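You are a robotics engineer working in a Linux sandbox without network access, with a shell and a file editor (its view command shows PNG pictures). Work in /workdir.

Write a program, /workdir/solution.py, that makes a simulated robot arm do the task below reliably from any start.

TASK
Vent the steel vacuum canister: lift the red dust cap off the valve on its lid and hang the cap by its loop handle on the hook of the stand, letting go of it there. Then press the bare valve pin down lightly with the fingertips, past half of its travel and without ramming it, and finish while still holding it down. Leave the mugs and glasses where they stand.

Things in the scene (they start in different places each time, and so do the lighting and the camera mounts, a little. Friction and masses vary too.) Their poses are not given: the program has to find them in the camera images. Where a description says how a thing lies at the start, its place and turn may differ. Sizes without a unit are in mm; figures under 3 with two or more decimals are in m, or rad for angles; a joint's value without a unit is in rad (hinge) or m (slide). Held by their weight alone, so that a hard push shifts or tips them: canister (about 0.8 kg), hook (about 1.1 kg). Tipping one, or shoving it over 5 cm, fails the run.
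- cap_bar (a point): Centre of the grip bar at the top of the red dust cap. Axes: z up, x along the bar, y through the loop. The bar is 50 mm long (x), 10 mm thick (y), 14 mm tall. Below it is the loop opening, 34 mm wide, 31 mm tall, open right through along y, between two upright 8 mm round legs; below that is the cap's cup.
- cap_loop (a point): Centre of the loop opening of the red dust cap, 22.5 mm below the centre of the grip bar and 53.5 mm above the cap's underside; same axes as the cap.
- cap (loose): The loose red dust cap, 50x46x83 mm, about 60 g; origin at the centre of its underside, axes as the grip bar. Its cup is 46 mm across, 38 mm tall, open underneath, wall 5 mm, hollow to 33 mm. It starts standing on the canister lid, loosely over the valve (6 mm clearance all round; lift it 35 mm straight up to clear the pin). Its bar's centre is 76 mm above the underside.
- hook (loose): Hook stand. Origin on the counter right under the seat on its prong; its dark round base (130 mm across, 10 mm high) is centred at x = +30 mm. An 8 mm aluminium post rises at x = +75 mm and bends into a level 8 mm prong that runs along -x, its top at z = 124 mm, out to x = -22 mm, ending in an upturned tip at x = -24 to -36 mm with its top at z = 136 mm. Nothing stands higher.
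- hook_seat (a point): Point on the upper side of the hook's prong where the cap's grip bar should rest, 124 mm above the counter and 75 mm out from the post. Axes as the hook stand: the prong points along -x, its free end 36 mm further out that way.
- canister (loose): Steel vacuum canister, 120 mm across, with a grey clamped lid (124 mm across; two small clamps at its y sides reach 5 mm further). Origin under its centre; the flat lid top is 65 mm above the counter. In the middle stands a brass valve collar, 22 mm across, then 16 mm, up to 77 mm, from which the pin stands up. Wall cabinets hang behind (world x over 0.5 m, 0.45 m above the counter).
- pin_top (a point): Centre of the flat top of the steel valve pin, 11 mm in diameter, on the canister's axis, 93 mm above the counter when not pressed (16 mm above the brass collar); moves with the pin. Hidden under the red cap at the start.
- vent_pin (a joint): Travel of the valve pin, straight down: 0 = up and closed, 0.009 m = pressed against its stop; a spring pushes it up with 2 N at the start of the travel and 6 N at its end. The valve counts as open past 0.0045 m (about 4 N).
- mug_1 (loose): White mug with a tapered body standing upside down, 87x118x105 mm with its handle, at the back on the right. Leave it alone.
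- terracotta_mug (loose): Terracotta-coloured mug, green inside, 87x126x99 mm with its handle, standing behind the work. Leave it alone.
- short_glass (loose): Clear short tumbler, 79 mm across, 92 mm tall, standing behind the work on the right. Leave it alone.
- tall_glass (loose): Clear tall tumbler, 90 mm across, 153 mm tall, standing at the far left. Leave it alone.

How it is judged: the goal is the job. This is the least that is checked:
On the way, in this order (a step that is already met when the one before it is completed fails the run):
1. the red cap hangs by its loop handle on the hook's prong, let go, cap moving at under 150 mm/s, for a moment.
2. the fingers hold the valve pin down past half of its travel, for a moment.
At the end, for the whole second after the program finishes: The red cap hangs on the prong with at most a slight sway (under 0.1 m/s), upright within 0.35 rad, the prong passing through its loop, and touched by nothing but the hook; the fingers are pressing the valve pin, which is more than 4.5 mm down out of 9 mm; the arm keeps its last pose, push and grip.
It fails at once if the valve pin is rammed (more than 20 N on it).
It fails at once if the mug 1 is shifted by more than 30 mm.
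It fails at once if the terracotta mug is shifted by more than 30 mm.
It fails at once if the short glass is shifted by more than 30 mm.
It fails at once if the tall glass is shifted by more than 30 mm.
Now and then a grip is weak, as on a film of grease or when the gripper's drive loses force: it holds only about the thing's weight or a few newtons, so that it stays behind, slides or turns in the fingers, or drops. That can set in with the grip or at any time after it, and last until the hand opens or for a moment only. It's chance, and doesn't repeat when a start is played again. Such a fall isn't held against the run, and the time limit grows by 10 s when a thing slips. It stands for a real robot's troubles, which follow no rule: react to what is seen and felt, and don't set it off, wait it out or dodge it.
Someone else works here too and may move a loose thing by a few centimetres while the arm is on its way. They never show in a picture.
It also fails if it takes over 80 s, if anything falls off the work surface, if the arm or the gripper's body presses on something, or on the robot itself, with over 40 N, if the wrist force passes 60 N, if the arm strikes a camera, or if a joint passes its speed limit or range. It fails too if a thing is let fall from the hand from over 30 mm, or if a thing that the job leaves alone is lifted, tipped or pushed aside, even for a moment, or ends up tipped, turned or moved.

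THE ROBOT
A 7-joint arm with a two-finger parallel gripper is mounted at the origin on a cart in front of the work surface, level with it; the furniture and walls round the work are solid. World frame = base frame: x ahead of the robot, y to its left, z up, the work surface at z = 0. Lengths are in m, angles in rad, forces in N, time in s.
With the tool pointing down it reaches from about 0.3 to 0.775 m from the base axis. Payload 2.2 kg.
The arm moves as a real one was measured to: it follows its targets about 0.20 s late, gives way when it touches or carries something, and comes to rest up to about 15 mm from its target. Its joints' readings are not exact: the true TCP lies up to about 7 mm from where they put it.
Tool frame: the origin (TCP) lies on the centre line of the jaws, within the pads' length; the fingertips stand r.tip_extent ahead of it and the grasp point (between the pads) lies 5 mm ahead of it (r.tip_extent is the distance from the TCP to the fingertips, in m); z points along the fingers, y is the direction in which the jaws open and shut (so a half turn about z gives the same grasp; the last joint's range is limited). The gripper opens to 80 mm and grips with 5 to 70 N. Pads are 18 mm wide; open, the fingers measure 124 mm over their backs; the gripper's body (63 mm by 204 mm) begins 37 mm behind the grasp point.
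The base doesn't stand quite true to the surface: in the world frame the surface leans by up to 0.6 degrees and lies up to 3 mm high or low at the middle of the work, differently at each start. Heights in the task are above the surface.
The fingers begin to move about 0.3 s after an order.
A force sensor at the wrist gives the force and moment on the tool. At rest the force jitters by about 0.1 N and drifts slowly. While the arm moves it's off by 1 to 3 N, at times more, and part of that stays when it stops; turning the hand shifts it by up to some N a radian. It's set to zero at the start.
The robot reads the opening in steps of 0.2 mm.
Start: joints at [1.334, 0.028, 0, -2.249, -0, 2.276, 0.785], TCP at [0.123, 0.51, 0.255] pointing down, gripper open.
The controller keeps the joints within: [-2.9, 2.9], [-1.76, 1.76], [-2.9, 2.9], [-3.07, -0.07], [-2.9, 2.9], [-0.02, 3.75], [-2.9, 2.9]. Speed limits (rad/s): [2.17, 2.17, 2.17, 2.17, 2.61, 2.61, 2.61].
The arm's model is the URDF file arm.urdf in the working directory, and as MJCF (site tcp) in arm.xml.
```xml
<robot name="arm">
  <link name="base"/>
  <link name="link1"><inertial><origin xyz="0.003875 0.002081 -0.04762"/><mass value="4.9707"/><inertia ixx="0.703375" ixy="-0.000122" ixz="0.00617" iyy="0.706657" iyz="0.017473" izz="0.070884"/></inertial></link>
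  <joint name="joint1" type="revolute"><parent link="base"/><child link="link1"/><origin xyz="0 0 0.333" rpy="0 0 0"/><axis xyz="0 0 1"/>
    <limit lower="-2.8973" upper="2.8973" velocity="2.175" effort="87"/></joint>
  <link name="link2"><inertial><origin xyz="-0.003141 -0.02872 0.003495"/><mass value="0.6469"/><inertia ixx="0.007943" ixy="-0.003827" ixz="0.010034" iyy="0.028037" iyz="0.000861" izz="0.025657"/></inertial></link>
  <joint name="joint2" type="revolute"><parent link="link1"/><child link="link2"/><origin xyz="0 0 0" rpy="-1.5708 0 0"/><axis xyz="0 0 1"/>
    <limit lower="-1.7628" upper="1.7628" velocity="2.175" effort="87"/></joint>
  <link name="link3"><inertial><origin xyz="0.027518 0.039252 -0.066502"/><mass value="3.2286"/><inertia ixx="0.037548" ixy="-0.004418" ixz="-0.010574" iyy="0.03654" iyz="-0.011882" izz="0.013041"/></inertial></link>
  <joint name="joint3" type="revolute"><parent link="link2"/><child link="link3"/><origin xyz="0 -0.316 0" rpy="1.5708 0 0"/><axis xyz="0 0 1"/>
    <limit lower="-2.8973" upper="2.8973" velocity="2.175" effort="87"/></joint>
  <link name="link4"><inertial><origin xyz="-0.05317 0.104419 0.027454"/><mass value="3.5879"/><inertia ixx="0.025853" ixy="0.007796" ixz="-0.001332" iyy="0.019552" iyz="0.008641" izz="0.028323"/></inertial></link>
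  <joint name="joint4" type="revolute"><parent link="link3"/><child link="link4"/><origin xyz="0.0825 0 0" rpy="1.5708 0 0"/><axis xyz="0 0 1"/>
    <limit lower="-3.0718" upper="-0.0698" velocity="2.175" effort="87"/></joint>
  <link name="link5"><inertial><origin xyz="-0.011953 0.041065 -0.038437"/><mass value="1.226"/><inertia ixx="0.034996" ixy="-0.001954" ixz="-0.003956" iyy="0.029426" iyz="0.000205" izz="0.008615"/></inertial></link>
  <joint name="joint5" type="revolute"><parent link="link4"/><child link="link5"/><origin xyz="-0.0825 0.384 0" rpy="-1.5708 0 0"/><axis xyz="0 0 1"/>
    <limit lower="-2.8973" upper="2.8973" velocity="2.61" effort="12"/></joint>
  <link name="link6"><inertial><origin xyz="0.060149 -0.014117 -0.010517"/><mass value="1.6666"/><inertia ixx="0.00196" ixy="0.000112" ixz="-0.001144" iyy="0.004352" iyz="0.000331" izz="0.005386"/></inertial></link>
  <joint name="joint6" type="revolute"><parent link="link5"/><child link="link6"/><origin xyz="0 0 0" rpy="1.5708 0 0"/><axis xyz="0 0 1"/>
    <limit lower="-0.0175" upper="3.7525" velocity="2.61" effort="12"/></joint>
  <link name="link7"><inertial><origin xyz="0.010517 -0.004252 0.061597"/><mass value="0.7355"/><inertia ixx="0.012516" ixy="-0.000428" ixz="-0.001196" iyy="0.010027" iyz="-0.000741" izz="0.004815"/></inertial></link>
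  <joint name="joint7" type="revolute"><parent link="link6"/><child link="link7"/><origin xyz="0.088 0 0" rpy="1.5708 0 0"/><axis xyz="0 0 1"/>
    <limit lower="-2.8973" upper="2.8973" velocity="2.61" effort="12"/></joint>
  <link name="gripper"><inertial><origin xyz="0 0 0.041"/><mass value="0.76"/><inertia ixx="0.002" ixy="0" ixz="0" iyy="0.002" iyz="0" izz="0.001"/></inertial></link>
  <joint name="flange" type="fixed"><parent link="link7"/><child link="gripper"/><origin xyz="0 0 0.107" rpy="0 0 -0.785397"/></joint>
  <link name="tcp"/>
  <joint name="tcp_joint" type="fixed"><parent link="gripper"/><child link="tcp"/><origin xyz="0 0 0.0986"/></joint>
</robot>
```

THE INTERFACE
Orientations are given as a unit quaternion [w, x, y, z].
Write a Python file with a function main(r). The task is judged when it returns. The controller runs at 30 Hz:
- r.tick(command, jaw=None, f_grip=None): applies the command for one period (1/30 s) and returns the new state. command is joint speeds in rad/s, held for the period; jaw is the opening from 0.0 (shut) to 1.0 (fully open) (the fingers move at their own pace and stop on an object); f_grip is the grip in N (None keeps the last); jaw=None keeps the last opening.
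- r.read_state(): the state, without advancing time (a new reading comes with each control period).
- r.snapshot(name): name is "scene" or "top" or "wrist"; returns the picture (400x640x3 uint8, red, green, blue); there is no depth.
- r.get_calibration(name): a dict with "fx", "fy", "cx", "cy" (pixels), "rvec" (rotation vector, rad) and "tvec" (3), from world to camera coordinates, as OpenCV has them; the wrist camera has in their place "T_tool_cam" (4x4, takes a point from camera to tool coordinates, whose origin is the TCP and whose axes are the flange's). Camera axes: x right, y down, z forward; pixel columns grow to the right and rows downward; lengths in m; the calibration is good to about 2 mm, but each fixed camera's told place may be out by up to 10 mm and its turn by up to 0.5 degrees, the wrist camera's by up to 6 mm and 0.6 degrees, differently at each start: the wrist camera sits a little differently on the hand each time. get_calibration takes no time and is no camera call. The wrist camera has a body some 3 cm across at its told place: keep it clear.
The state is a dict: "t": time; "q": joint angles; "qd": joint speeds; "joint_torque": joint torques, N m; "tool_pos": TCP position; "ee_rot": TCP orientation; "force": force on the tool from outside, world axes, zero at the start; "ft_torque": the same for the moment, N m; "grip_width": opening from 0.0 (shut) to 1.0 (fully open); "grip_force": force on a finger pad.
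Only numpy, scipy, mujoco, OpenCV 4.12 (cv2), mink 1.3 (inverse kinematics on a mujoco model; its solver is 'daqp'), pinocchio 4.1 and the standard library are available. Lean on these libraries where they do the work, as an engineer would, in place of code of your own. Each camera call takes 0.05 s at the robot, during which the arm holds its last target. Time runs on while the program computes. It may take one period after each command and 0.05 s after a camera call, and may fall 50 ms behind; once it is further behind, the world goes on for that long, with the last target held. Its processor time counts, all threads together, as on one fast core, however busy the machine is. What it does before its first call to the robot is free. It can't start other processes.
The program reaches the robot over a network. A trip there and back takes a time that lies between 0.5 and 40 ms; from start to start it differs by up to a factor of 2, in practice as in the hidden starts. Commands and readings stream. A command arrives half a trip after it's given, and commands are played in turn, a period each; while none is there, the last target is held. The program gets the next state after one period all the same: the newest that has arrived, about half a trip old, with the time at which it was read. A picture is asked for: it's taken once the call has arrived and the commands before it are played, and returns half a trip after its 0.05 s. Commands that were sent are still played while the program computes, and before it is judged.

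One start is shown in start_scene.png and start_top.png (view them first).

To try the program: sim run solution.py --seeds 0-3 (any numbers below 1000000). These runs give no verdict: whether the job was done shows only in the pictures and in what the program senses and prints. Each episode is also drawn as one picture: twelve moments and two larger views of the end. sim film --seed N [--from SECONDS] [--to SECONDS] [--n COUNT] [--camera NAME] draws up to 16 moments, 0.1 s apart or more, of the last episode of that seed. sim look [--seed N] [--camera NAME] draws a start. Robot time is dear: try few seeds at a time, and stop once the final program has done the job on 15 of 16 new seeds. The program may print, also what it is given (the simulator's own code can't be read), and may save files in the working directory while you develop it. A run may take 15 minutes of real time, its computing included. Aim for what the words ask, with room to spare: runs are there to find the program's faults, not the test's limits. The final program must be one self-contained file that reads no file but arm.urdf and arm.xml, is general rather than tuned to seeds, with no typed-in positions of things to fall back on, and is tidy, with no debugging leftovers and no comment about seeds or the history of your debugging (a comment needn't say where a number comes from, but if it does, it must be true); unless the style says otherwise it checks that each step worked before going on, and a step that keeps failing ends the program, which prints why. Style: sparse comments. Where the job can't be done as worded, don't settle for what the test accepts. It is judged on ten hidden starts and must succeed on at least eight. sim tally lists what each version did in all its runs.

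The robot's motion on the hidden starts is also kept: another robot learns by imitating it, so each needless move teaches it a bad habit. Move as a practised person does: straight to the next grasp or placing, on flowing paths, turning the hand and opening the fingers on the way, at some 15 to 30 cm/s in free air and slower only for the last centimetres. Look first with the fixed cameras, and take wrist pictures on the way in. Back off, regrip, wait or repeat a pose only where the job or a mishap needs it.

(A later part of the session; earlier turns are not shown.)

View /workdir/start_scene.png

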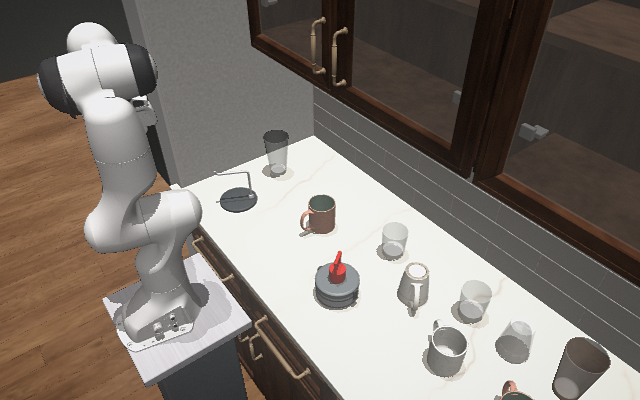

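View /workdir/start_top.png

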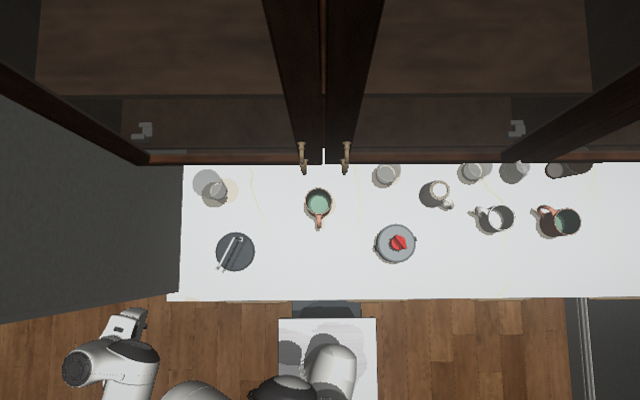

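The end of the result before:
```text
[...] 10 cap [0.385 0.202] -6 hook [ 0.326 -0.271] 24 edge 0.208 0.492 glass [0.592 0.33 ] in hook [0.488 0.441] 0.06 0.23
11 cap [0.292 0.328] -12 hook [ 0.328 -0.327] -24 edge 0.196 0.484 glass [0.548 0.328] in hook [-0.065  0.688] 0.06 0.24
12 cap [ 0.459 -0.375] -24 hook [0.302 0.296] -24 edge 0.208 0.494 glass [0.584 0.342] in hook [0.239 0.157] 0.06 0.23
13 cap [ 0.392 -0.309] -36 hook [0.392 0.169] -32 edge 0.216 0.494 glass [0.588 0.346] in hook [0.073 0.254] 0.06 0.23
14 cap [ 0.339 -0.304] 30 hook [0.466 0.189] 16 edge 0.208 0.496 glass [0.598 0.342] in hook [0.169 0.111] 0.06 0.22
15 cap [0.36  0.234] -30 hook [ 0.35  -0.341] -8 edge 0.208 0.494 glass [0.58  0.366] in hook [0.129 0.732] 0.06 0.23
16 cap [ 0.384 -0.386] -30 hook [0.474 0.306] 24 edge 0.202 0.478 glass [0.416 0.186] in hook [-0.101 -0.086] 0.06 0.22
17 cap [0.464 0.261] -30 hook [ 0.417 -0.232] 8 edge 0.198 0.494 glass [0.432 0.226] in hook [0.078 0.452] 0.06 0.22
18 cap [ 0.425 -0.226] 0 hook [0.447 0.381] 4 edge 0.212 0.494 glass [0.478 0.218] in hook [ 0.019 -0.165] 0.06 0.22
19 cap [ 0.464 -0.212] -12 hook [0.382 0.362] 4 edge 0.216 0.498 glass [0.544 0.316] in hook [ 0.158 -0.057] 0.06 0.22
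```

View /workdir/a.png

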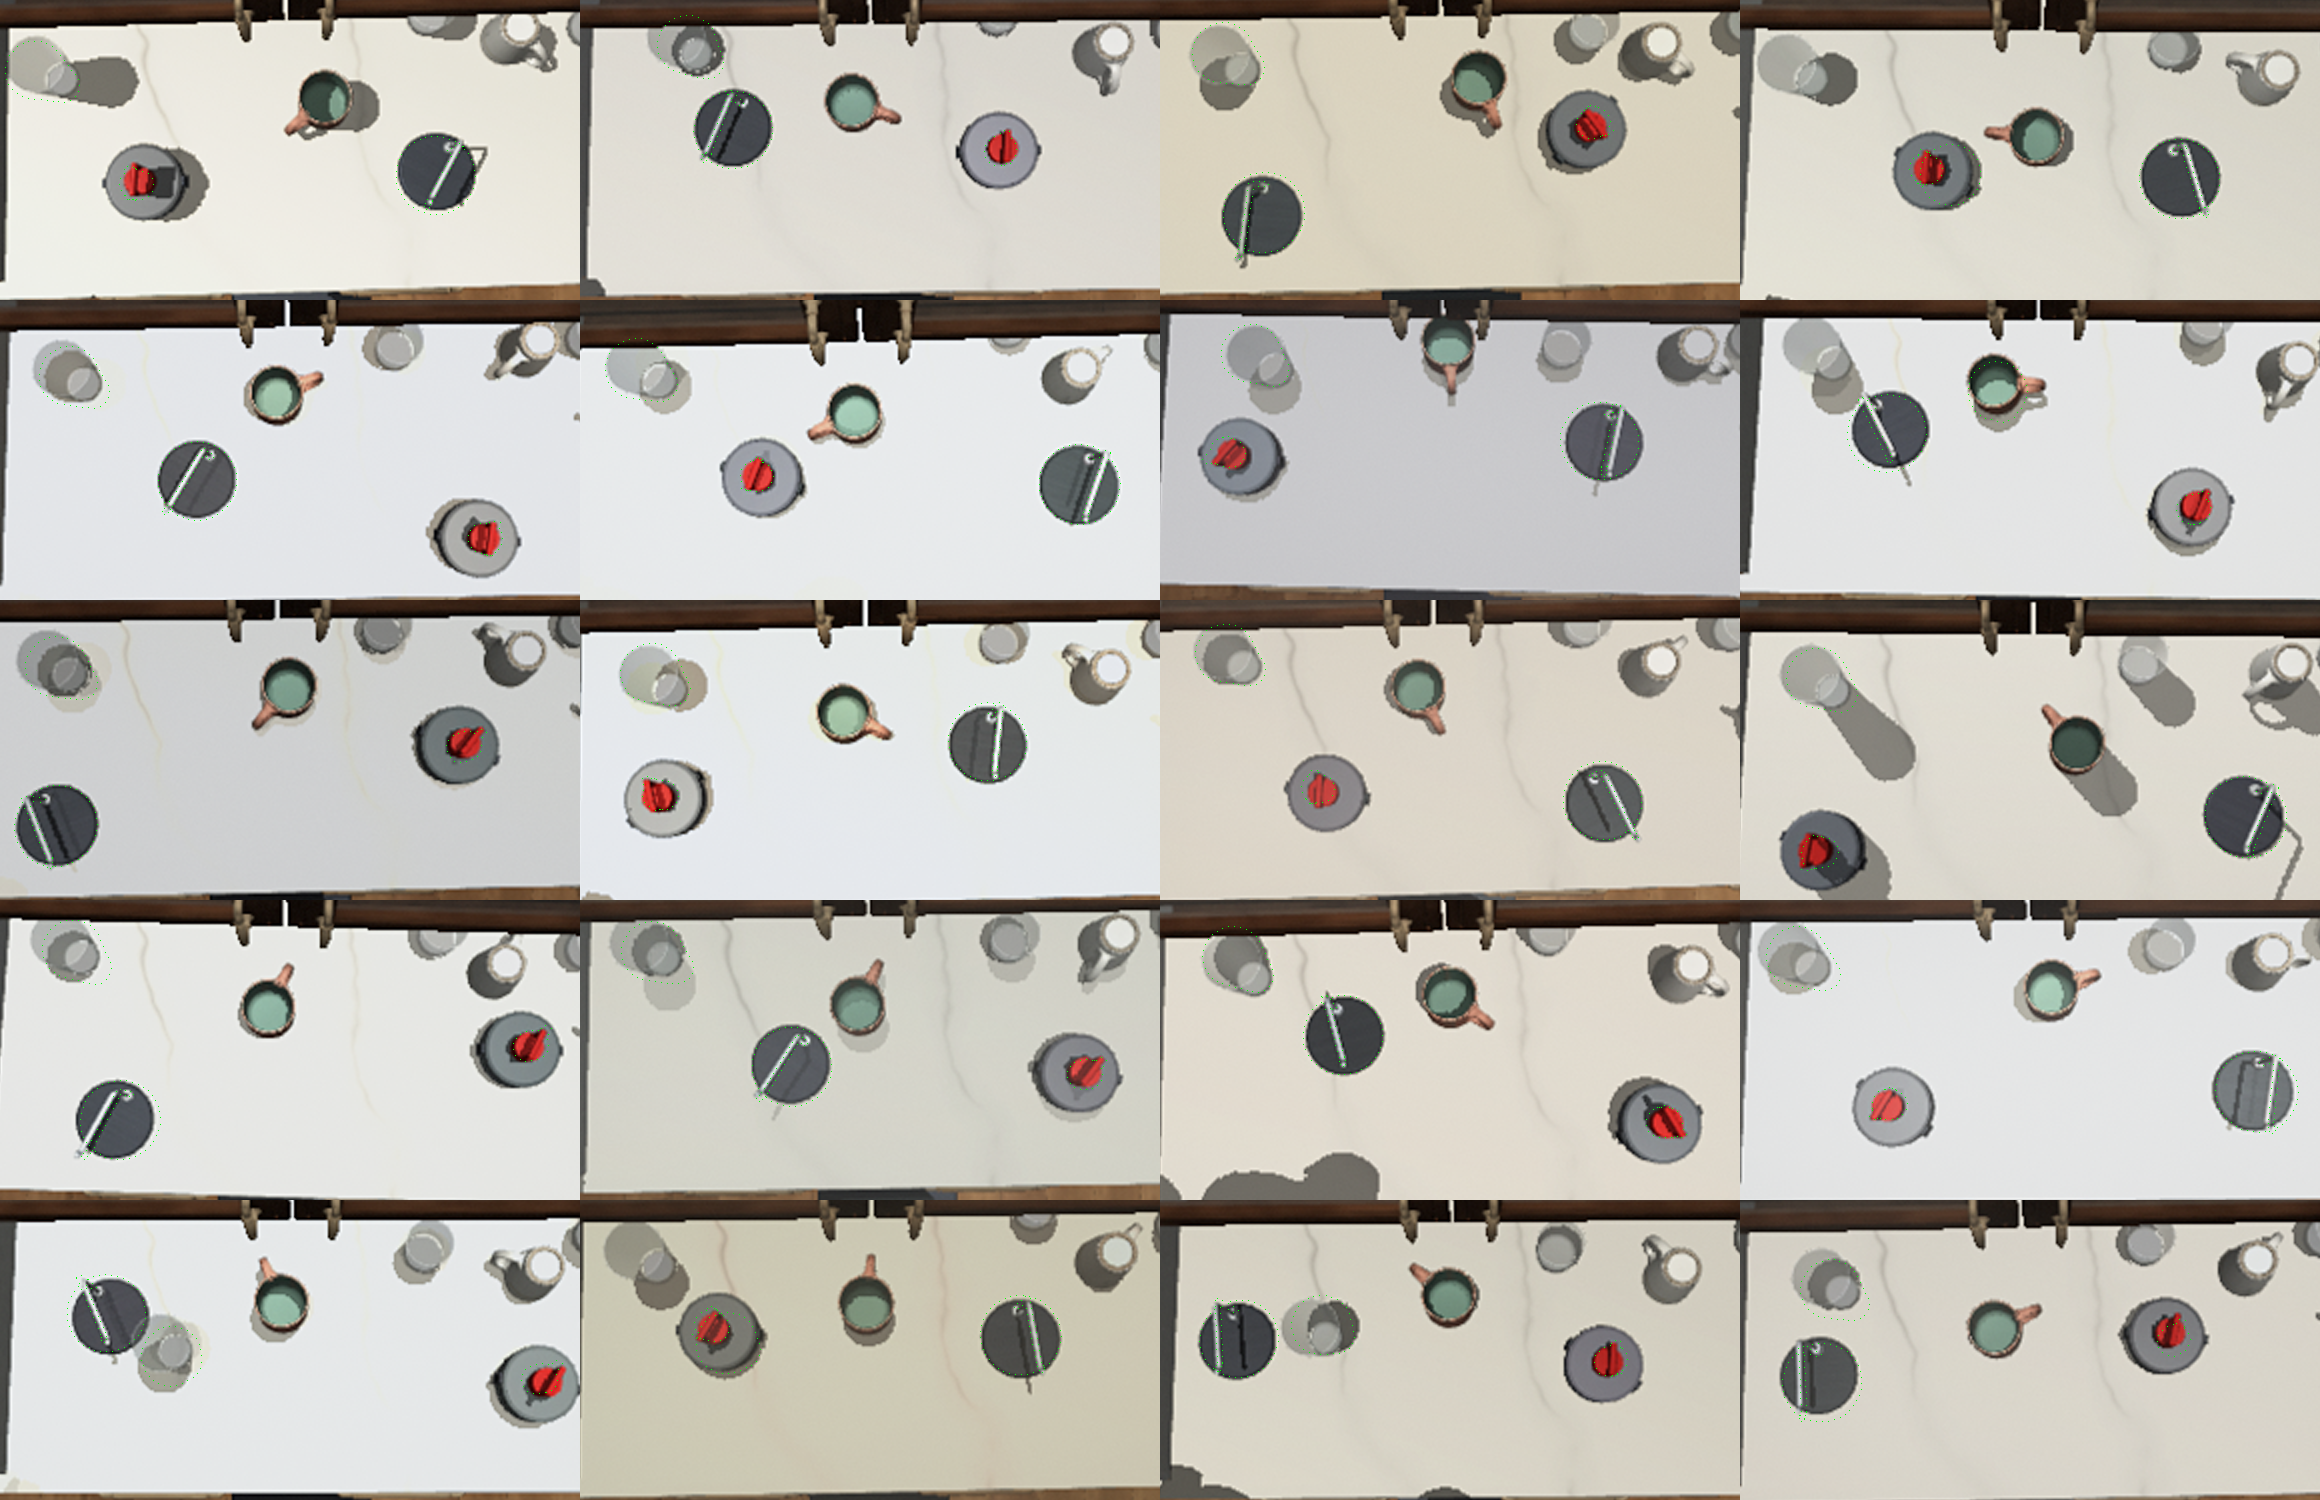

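```bash
cd /workdir; cat > e1.py <<'E'

import pickle,time
def main(r):
    m=mujoco.MjModel.from_xml_path('arm.xml');d=mujoco.MjData(m)
    def fk(q):
        d.qpos[:]=q;mujoco.mj_kinematics(m,d);mujoco.mj_comPos(m,d)
        T=np.eye(4);T[:3,:3]=d.site_xmat[0].reshape(3,3);T[:3,3]=d.site_xpos[0]
        J=np.zeros((6,7));mujoco.mj_jacSite(m,d,J[:3],J[3:],0);return T,J
    D={n:r.snapshot(n) for n in('top','scene')}
    for n in('top','scene','wrist'):D['c'+n]=r.get_calibration(n)
    top,sc=View(D['top'],D['ctop']),View(D['scene'],D['cscene'])
    cap=cap_from_afar([top,sc],LID_Z);fr,wall=counter_edges(top)
    pl=grid(np.arange(fr+.04,.62,.005),np.arange(-.5,wall-.04,.005));pl=pl[np.linalg.norm(pl[:,:2]-cap[:2,3],axis=1)>.1]
    hk=hook_from_afar(top,sc,pl)
    s=r.read_state();S={'q':s['q'].copy(),'x':np.r_[s['tool_pos'],1.334]};log=[];pics=[]
    def tick(x,jaw=None):
        T,J=fk(S['q']);R=frame(rotvec=x[3]*UP)[:3,:3]@np.diag([1,-1,-1.])
        e=np.r_[x[:3]-T[:3,3],cv2.Rodrigues(R@T[:3,:3].T)[0][:,0]]
        J[:,2]=0;dq=np.linalg.lstsq(J,e,rcond=None)[0];S['q']=S['q']+dq;S['x']=x
        s=r.tick(dq*30,jaw=jaw);log.append((S['q'].copy(),s))
    def snap():
        a=r.read_state();im=r.snapshot('wrist');pics.append((im,a,r.read_state(),len(log)))
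    def go(x,T,hold=0,at=(),jaw=None):
        x0=S['x'];n=int(T*30)
        for i in range(1,n+1):
            u=i/n;tick(x0+(np.array(x)-x0)*(3*u*u-2*u**3),jaw)
            if any(i==int(a*n) for a in at):snap()
        for i in range(int(hold*30)):tick(np.array(x))
        if hold:snap()
    left=cap[1,3]>0
    y1=heading(cap)+(np.pi/2 if left else 0);y2=heading(hk)+(0 if left else np.pi/2)
    snap();go([.14,.36,.25,1.334],.8)
    go([*cap[:2,3],.24,y1],1.6 if left else 2.8,.7,(.7,.85))
    go([*cap[:2,3],.185,y1],.6,1.,(.7,))
    go([*cap[:2,3],.180,y1],.5,.7)
    go([*cap[:2,3],.22,y1],.5,0)
    p=apply(hk,[-.075,0,.22]);go([*p,y2],2.6,.7,(.7,.85),jaw=.6 if left else .12)
    p=apply(hk,[-.075,0,.175]);go([*p,y2],.6,.7)
    p=apply(hk,[0,0,.175]);go([*p,y2],1.2,.7,(.5,))
    D.update(log=log,pics=pics,cap=cap,hk=hk)
    pickle.dump(D,open('d/e%d.pkl'%(time.time()*1000),'wb'))
E
cat p1_vision.py e1.py > exp.py; sim run exp.py --seeds 0-1; cat > t3.py <<'E'
import pickle,glob,numpy as np,mujoco,cv2
m=mujoco.MjModel.from_xml_path('arm.xml');d=mujoco.MjData(m)
def fk(q):
    d.qpos[:]=q;mujoco.mj_kinematics(m,d);T=np.eye(4);T[:3,:3]=d.site_xmat[0].reshape(3,3);T[:3,3]=d.site_xpos[0];return T
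Es=[pickle.load(open(f,'rb')) for f in sorted(glob.glob('d/e*.pkl'))]
def plot(series,W=1800,H=200):
    out=[]
    for name,t,ys in series:
        im=np.full((H,W,3),255,np.uint8);ys=np.array(ys);lo,hi=ys.min(),ys.max()+1e-9
        X=lambda t_:(t_-t[0])/(t[-1]-t[0])*(W-1)
        for k in range(int(t[0])+1,int(t[-1])+1):cv2.line(im,(int(X(k)),0),(int(X(k)),H),(220,220,220));cv2.putText(im,str(k),(int(X(k)),H-3),0,.4,(0,0,0))
        cv2.line(im,(0,int(hi/(hi-lo)*(H-1))),(W,int(hi/(hi-lo)*(H-1))),(180,180,180))
        for y,c in zip(ys,[(0,0,255),(0,160,0),(255,0,0),(0,0,0),(200,0,200),(0,160,200),(200,160,0)]):cv2.polylines(im,[np.c_[X(np.array(t)),(hi-y)/(hi-lo)*(H-1)].astype('i4')],False,c)
        cv2.putText(im,'%s %.4g..%.4g'%(name,lo,hi),(5,15),0,.5,(0,0,0));im[-1]=0;out.append(im)
    return np.vstack(out)
if __name__=='__main__':
  ser=[]
  for D in Es:
    qc=np.array([a for a,_ in D['log']]);q=np.array([s['q'] for _,s in D['log']]);t=np.array([s['t'] for _,s in D['log']])
    pc=np.array([fk(a)[:3,3] for a in qc]);p=np.array([fk(a)[:3,3] for a in q])
    print('fk',np.abs(p-[s['tool_pos'] for _,s in D['log']]).max())
    for im,a,b,i in D['pics']:print(i,'%.3f %.3f next %.3f'%(a['t'],b['t'],t[min(i,len(t)-1)]),((p-pc)[i-1]*1e3).round(1),((q-qc)[i-1]*1e3).round(1))
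    ser+=[('vel cmd/act y,z',t,[np.gradient(pc[:,1])*30,np.gradient(p[:,1])*30,np.gradient(pc[:,2])*30,np.gradient(p[:,2])*30]),('err vs lag',t,[p[:,k]-np.interp(t-.2,t,pc[:,k]) for k in range(3)]),('qerr',t,[q[:,k]-np.interp(t-.2,t,qc[:,k]) for k in range(7)]),('F',t,np.array([s['force'] for _,s in D['log']]).T)]
  cv2.imwrite('a.png',plot(ser))
  ims=[D['pics'][i][0] for D in Es for i in (2,3,5,8,9,10,11,12)]
  cv2.imwrite('b.png',np.vstack([np.hstack(ims[i:i+4]) for i in range(0,16,4)])[...,::-1])
E
python t3.py
```

View /workdir/a.png

View /workdir/b.png

```text
seed 0: ran (15.21 s, 0.23 s of it while the program computed)
  peaks (forces smoothed over 0.04 s; joint_speed as a share of its limit): {'wrist_N': 1.27, 'joint_speed': 0.37}
seed 1: ran (16.42 s, 0.23 s of it while the program computed)
  peaks (forces smoothed over 0.04 s; joint_speed as a share of its limit): {'wrist_N': 1.64, 'joint_speed': 0.53}
seed 0 drawn, picture: /workdir/pics/film_22_0.png
seed 1 drawn, picture: /workdir/pics/film_22_1.png
2 run
fk 4.2943777898568625e-06
0 0.333 0.383 next 0.417 [-5.  -0.7 -1.2] [ -4.4  -8.2  -2.7 -15.8   0.   11.2 -19. ]
57 2.283 2.333 next 2.367 [-52.9  22.9   3.4] [ 1.286e+02 -9.910e+01 -9.700e+00 -8.540e+01  1.000e-01 -1.650e+01
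  1.635e+02]
64 2.567 2.617 next 2.650 [-41.1  13.9   3.3] [ 8.12e+01 -9.39e+01 -9.80e+00 -8.86e+01  1.00e-01 -7.10e+00  1.09e+02]
93 3.583 3.642 next 3.675 [-4.7 -2.8 -1.6] [  7.9  -9.2  -9.8 -13.3  -0.   -3.5  15.9]
105 4.042 4.092 next 4.125 [-2.5 -1.9 28.8] [  7.9 -64.2  -9.7  16.3   0.  -86.7  15.8]
141 5.292 5.342 next 5.375 [-0.9 -1.3 -1. ] [  8.    4.1  -9.8   6.3  -0.  -17.9  15.8]
177 6.542 6.600 next 6.633 [-0.3 -1.1  1.2] [  7.9   0.1  -9.8   8.6   0.  -22.8  15.8]
246 8.900 8.950 next 8.983 [15.6 38.9 -3.5] [121.1  13.6 -11.1   2.9  -0.    4.5 -18.4]
258 9.350 9.400 next 9.433 [ 2.7 31.  -1.1] [ 80.8 -43.2 -11.2 -44.3  -0.    0.7 -25.3]
291 10.500 10.550 next 10.583 [-4.4  2.2 -1.6] [  7.6  -9.3 -11.2 -13.5  -0.    0.3 -16.8]
330 11.850 11.908 next 11.942 [-2.2  0.2 -1. ] [  7.6   2.9 -11.2   4.4  -0.  -17.2 -16.7]
348 12.508 12.558 next 12.592 [-24.4  -4.3   1.2] [-38.  -47.8  -4.4 -49.8  -0.   -4.5 -53.1]
387 13.858 13.908 next 13.858 [-5.  -0.7 -1.2] [ -4.4  -8.2  -2.7 -15.8   0.   11.2 -19. ]
fk 4.6267560927376605e-06
0 0.333 0.383 next 0.417 [-4.2 -2.9 -0.7] [  4.3 -10.7  -1.9 -15.3   0.    3.   18.5]
82 3.117 3.175 next 3.208 [-40.6  53.4   6.6] [ 135.8 -190.1  -11.7 -143.2   -0.   -29.8   79.3]
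95 3.608 3.658 next 3.692 [-31.4  40.4   5.2] [ 7.130e+01 -1.390e+02 -1.170e+01 -1.367e+02  1.000e-01  4.000e+00
  3.180e+01]
129 4.792 4.842 next 4.875 [-2.7  1.2 -2.7] [ 11.5  -7.1 -11.7 -19.1   0.   20.7  15.1]
141 5.242 5.300 next 5.333 [-3.1  1.4 27.7] [ 11.5 -58.9 -11.7  11.2   0.  -74.1  15.1]
177 6.500 6.550 next 6.583 [-1.   0.2 -1.3] [ 11.5   5.4 -11.7   7.6   0.  -17.9  15. ]
213 7.750 7.800 next 7.833 [-0.5 -0.   1.1] [ 11.5   1.4 -11.7   9.7   0.1 -22.8  15.1]
282 10.100 10.158 next 10.192 [ 27.9 -51.1  -2.3] [-1.749e+02 -9.000e-01  8.300e+00 -5.300e+00 -1.000e-01 -5.000e+00
 -1.017e+02]
294 10.558 10.608 next 10.642 [ 11.6 -44.2   1.7] [-110.4  -87.9    8.3  -71.9   -0.   -16.9  -60.4]
327 11.708 11.767 next 11.800 [-1.6 -6.5 -1.1] [-12.8 -12.2   7.7 -12.3  -0.  -10.9 -15.9]
366 13.067 13.117 next 13.150 [ 0.5 -3.3 -0.8] [-12.8   0.5   7.6   2.7   0.  -17.9 -15.9]
384 13.717 13.767 next 13.800 [-23.2  -1.7   1. ] [ 42.  -42.5   0.1 -42.8   0.   -8.2  53.1]
423 15.067 15.125 next 15.067 [-4.2 -2.9 -0.7] [  4.3 -10.7  -1.9 -15.3   0.    3.   18.5]
```

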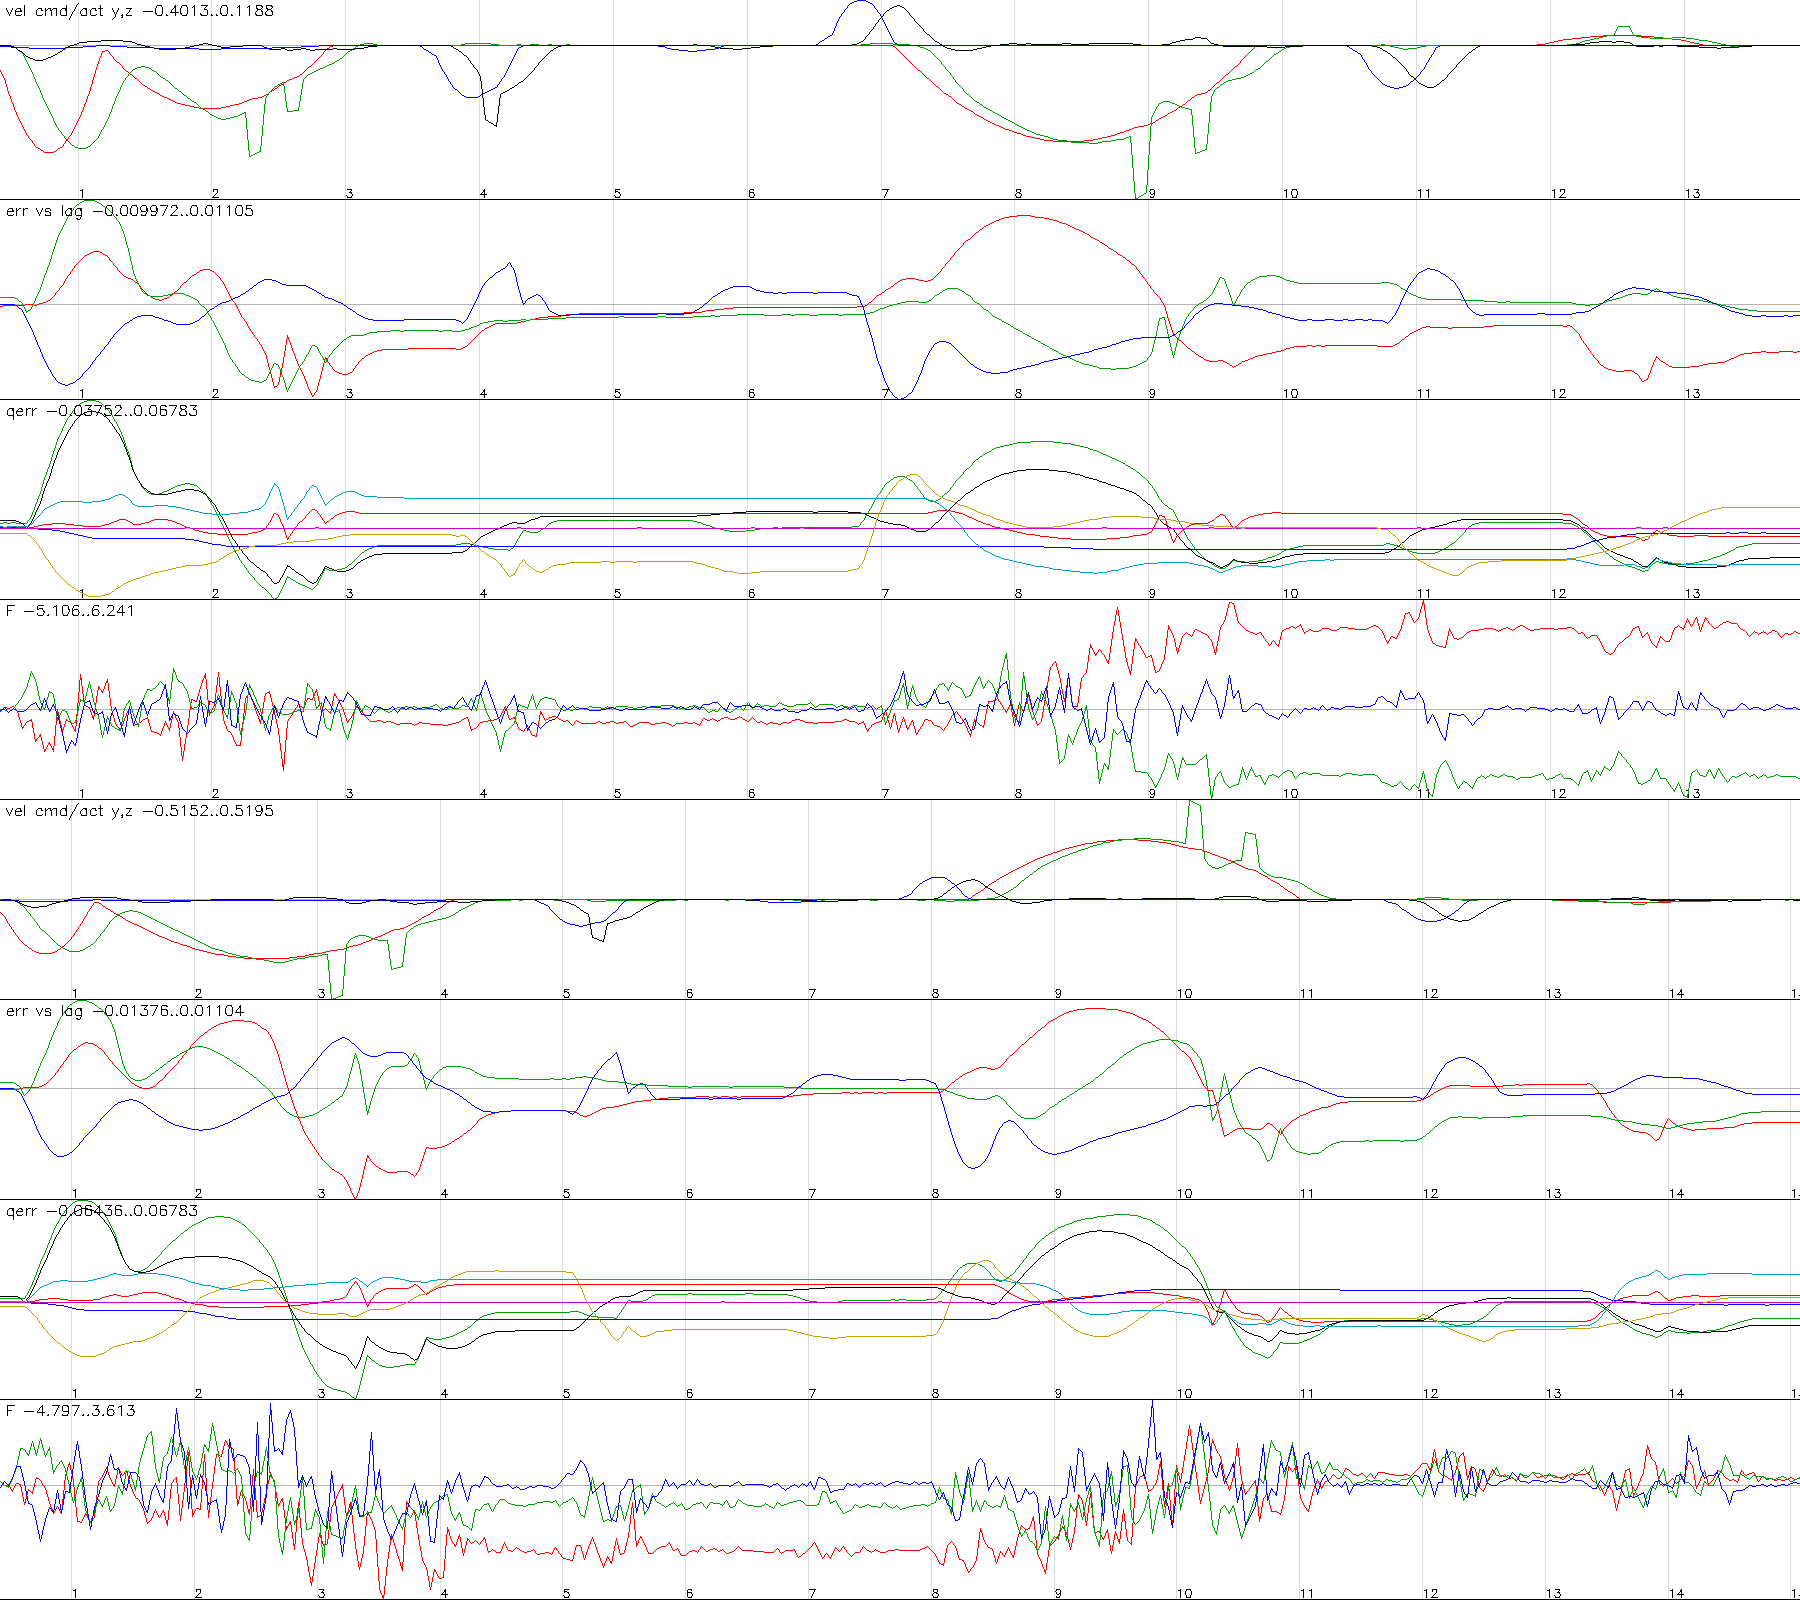

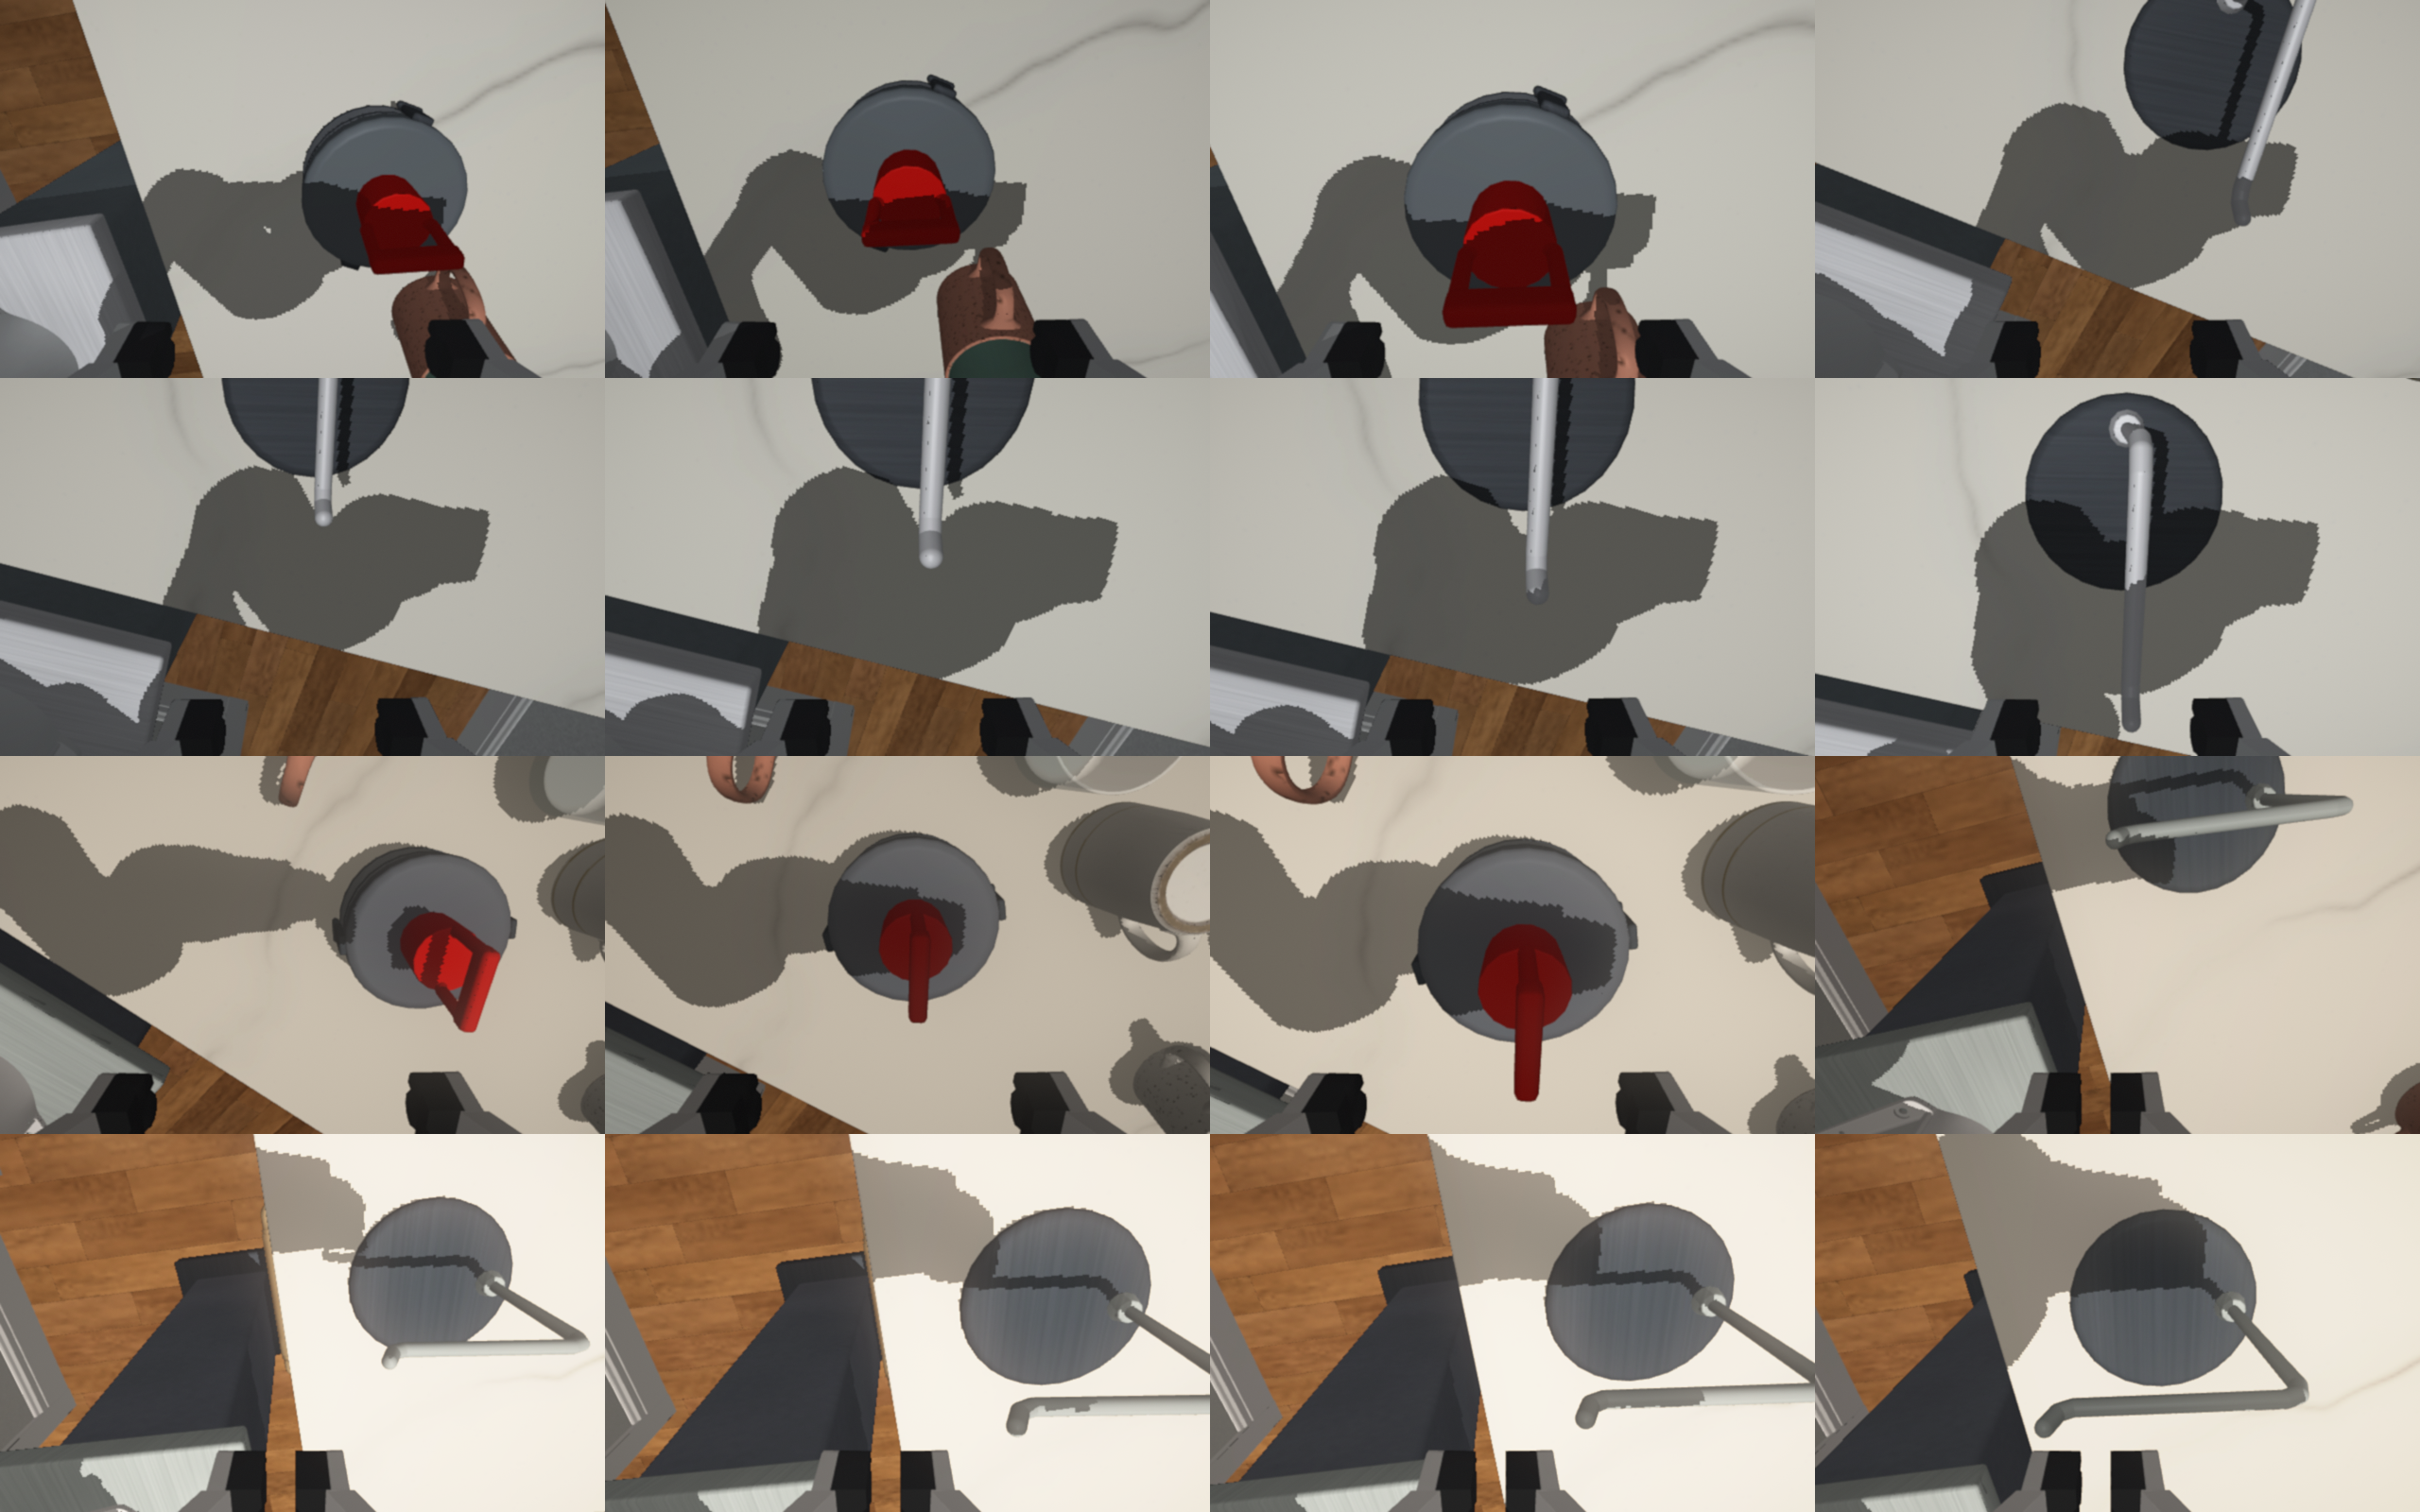

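```bash
cd /workdir; cat > ident.py <<'E'
from t3 import *
from scipy.optimize import least_squares
def jac(q):
    fk(q);mujoco.mj_comPos(m,d);J=np.zeros((6,7));mujoco.mj_jacSite(m,d,J[:3],J[3:],0);return J
def mass(q):
    d.qpos[:]=q;mujoco.mj_forward(m,d);M=np.zeros((7,7))
    for i in range(7): mujoco.mj_mulM(m,d,M[i],np.eye(7)[i])
    return M
for delay in (0.0,0.033,0.066,.1):
  E=[];V=[];A=[];Js=[]
  for D in Es:
    qc=np.array([a for a,_ in D['log']]);q=np.array([s['q'] for _,s in D['log']]);t=np.array([s['t'] for _,s in D['log']]);qd=np.array([s['qd'] for _,s in D['log']])
    tt=np.sort(np.r_[t,t[1:]-1/30+1e-5]);qq=np.repeat(qc,2,0)[:-1]
    qcd=np.array([np.interp(t-delay,tt,qq[:,k]) for k in range(7)]).T;qdd=np.gradient(qd,t,axis=0)
    for i in range(5,len(t)):E.append(qcd[i]-q[i]);V.append(qd[i]);A.append(mass(q[i])@qdd[i]);Js.append(jac(q[i]))
  E,V,A,Js=map(np.array,(E,V,A,Js));mv=np.abs(V)>.02
  x0=np.r_[40,30,50,25,35,25,10,4,6,5,5,3,2,1,400,15,37,2,[.5]*7]
  def res(x):
    Kx=np.repeat(x[14:16],3);Dx=np.repeat(x[16:18],3)
    tau=x[:7]*E-x[7:14]*V+np.einsum('nij,ni->nj',Js,Kx*np.einsum('nij,nj->ni',Js,E)-Dx*np.einsum('nij,nj->ni',Js,V))-A-x[18:]*np.sign(V)
    return np.r_[(tau/x[:7]*30)[mv],.3*np.log(np.abs(x/x0))]
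  s=least_squares(res,x0,loss='soft_l1',f_scale=.1);print(delay,s.cost,s.x.round(2))
  # plain per-joint
  for j in (0,1,3,5,6):
    k=mv[:,j];c,*_=np.linalg.lstsq(np.c_[V[k,j],np.sign(V[k,j])],E[k,j],rcond=None);print('  j',j,c.round(4),np.std(E[k,j]-np.c_[V[k,j],np.sign(V[k,j])]@c).round(4),end='')
  print()
E
python ident.py
```

```text
0.0 29.33969719056477 [ 6.375e+01  3.842e+01  7.872e+01  2.051e+01  3.500e+01  3.680e+01
  2.270e+00  1.330e+01  9.660e+00 -5.040e+00  6.930e+00  3.000e+00
  6.160e+00  4.400e-01  2.730e+01  2.130e+00 -8.020e+00  4.300e-01
  6.500e-01  5.000e-01  4.600e-01  3.400e-01  5.000e-01  6.600e-01
  7.000e-02]
  j 0 [0.1867 0.0081] 0.0123  j 1 [0.2515 0.0139] 0.0251  j 3 [0.2524 0.0108] 0.0196  j 5 [0.1767 0.0187] 0.0131  j 6 [0.1835 0.0192] 0.0113
0.033 21.507645191873966 [ 87.46  46.67 107.13  28.34  35.    43.2    3.46  15.22  10.49   4.72
   8.41   3.     6.28   0.56  39.08   3.18 -10.06   0.53   0.82   0.57
   0.42   0.46   0.5    0.79   0.11]
  j 0 [0.1544 0.0073] 0.0093  j 1 [0.2293 0.0121] 0.0199  j 3 [0.2261 0.0097] 0.0145  j 5 [0.1557 0.0183] 0.0106  j 6 [0.1515 0.0187] 0.0084
0.066 15.868988326648353 [136.27  62.06  92.92  51.16  35.    56.78   6.12  19.07  12.17   4.6
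  12.82   3.     6.99   0.78  30.75   4.57 -18.94   0.62   1.17   0.71
   0.38   0.71   0.5    1.03   0.17]
  j 0 [0.1224 0.0067] 0.0063  j 1 [0.2057 0.0105] 0.0152  j 3 [0.1986 0.0088] 0.01  j 5 [0.1322 0.0179] 0.0086  j 6 [0.1197 0.0182] 0.0057
0.1 12.80512296763328 [ 3.2602e+02  1.0552e+02  8.3760e+01  1.3940e+02  3.5000e+01  1.1478e+02
  1.1530e+01  3.3530e+01  1.7370e+01  4.6400e+00  2.8720e+01  3.0000e+00
  1.1960e+01  1.0100e+00  1.0450e+01 -2.2800e+00 -3.9880e+01 -1.3000e-01
  2.5600e+00  1.1400e+00  4.4000e-01  1.5500e+00  5.0000e-01  1.8800e+00
  1.7000e-01]
  j 0 [0.0893 0.0062] 0.0041  j 1 [0.1796 0.0091] 0.0113  j 3 [0.1688 0.008 ] 0.0066  j 5 [0.1041 0.0176] 0.0075  j 6 [0.0868 0.0179] 0.0038
```

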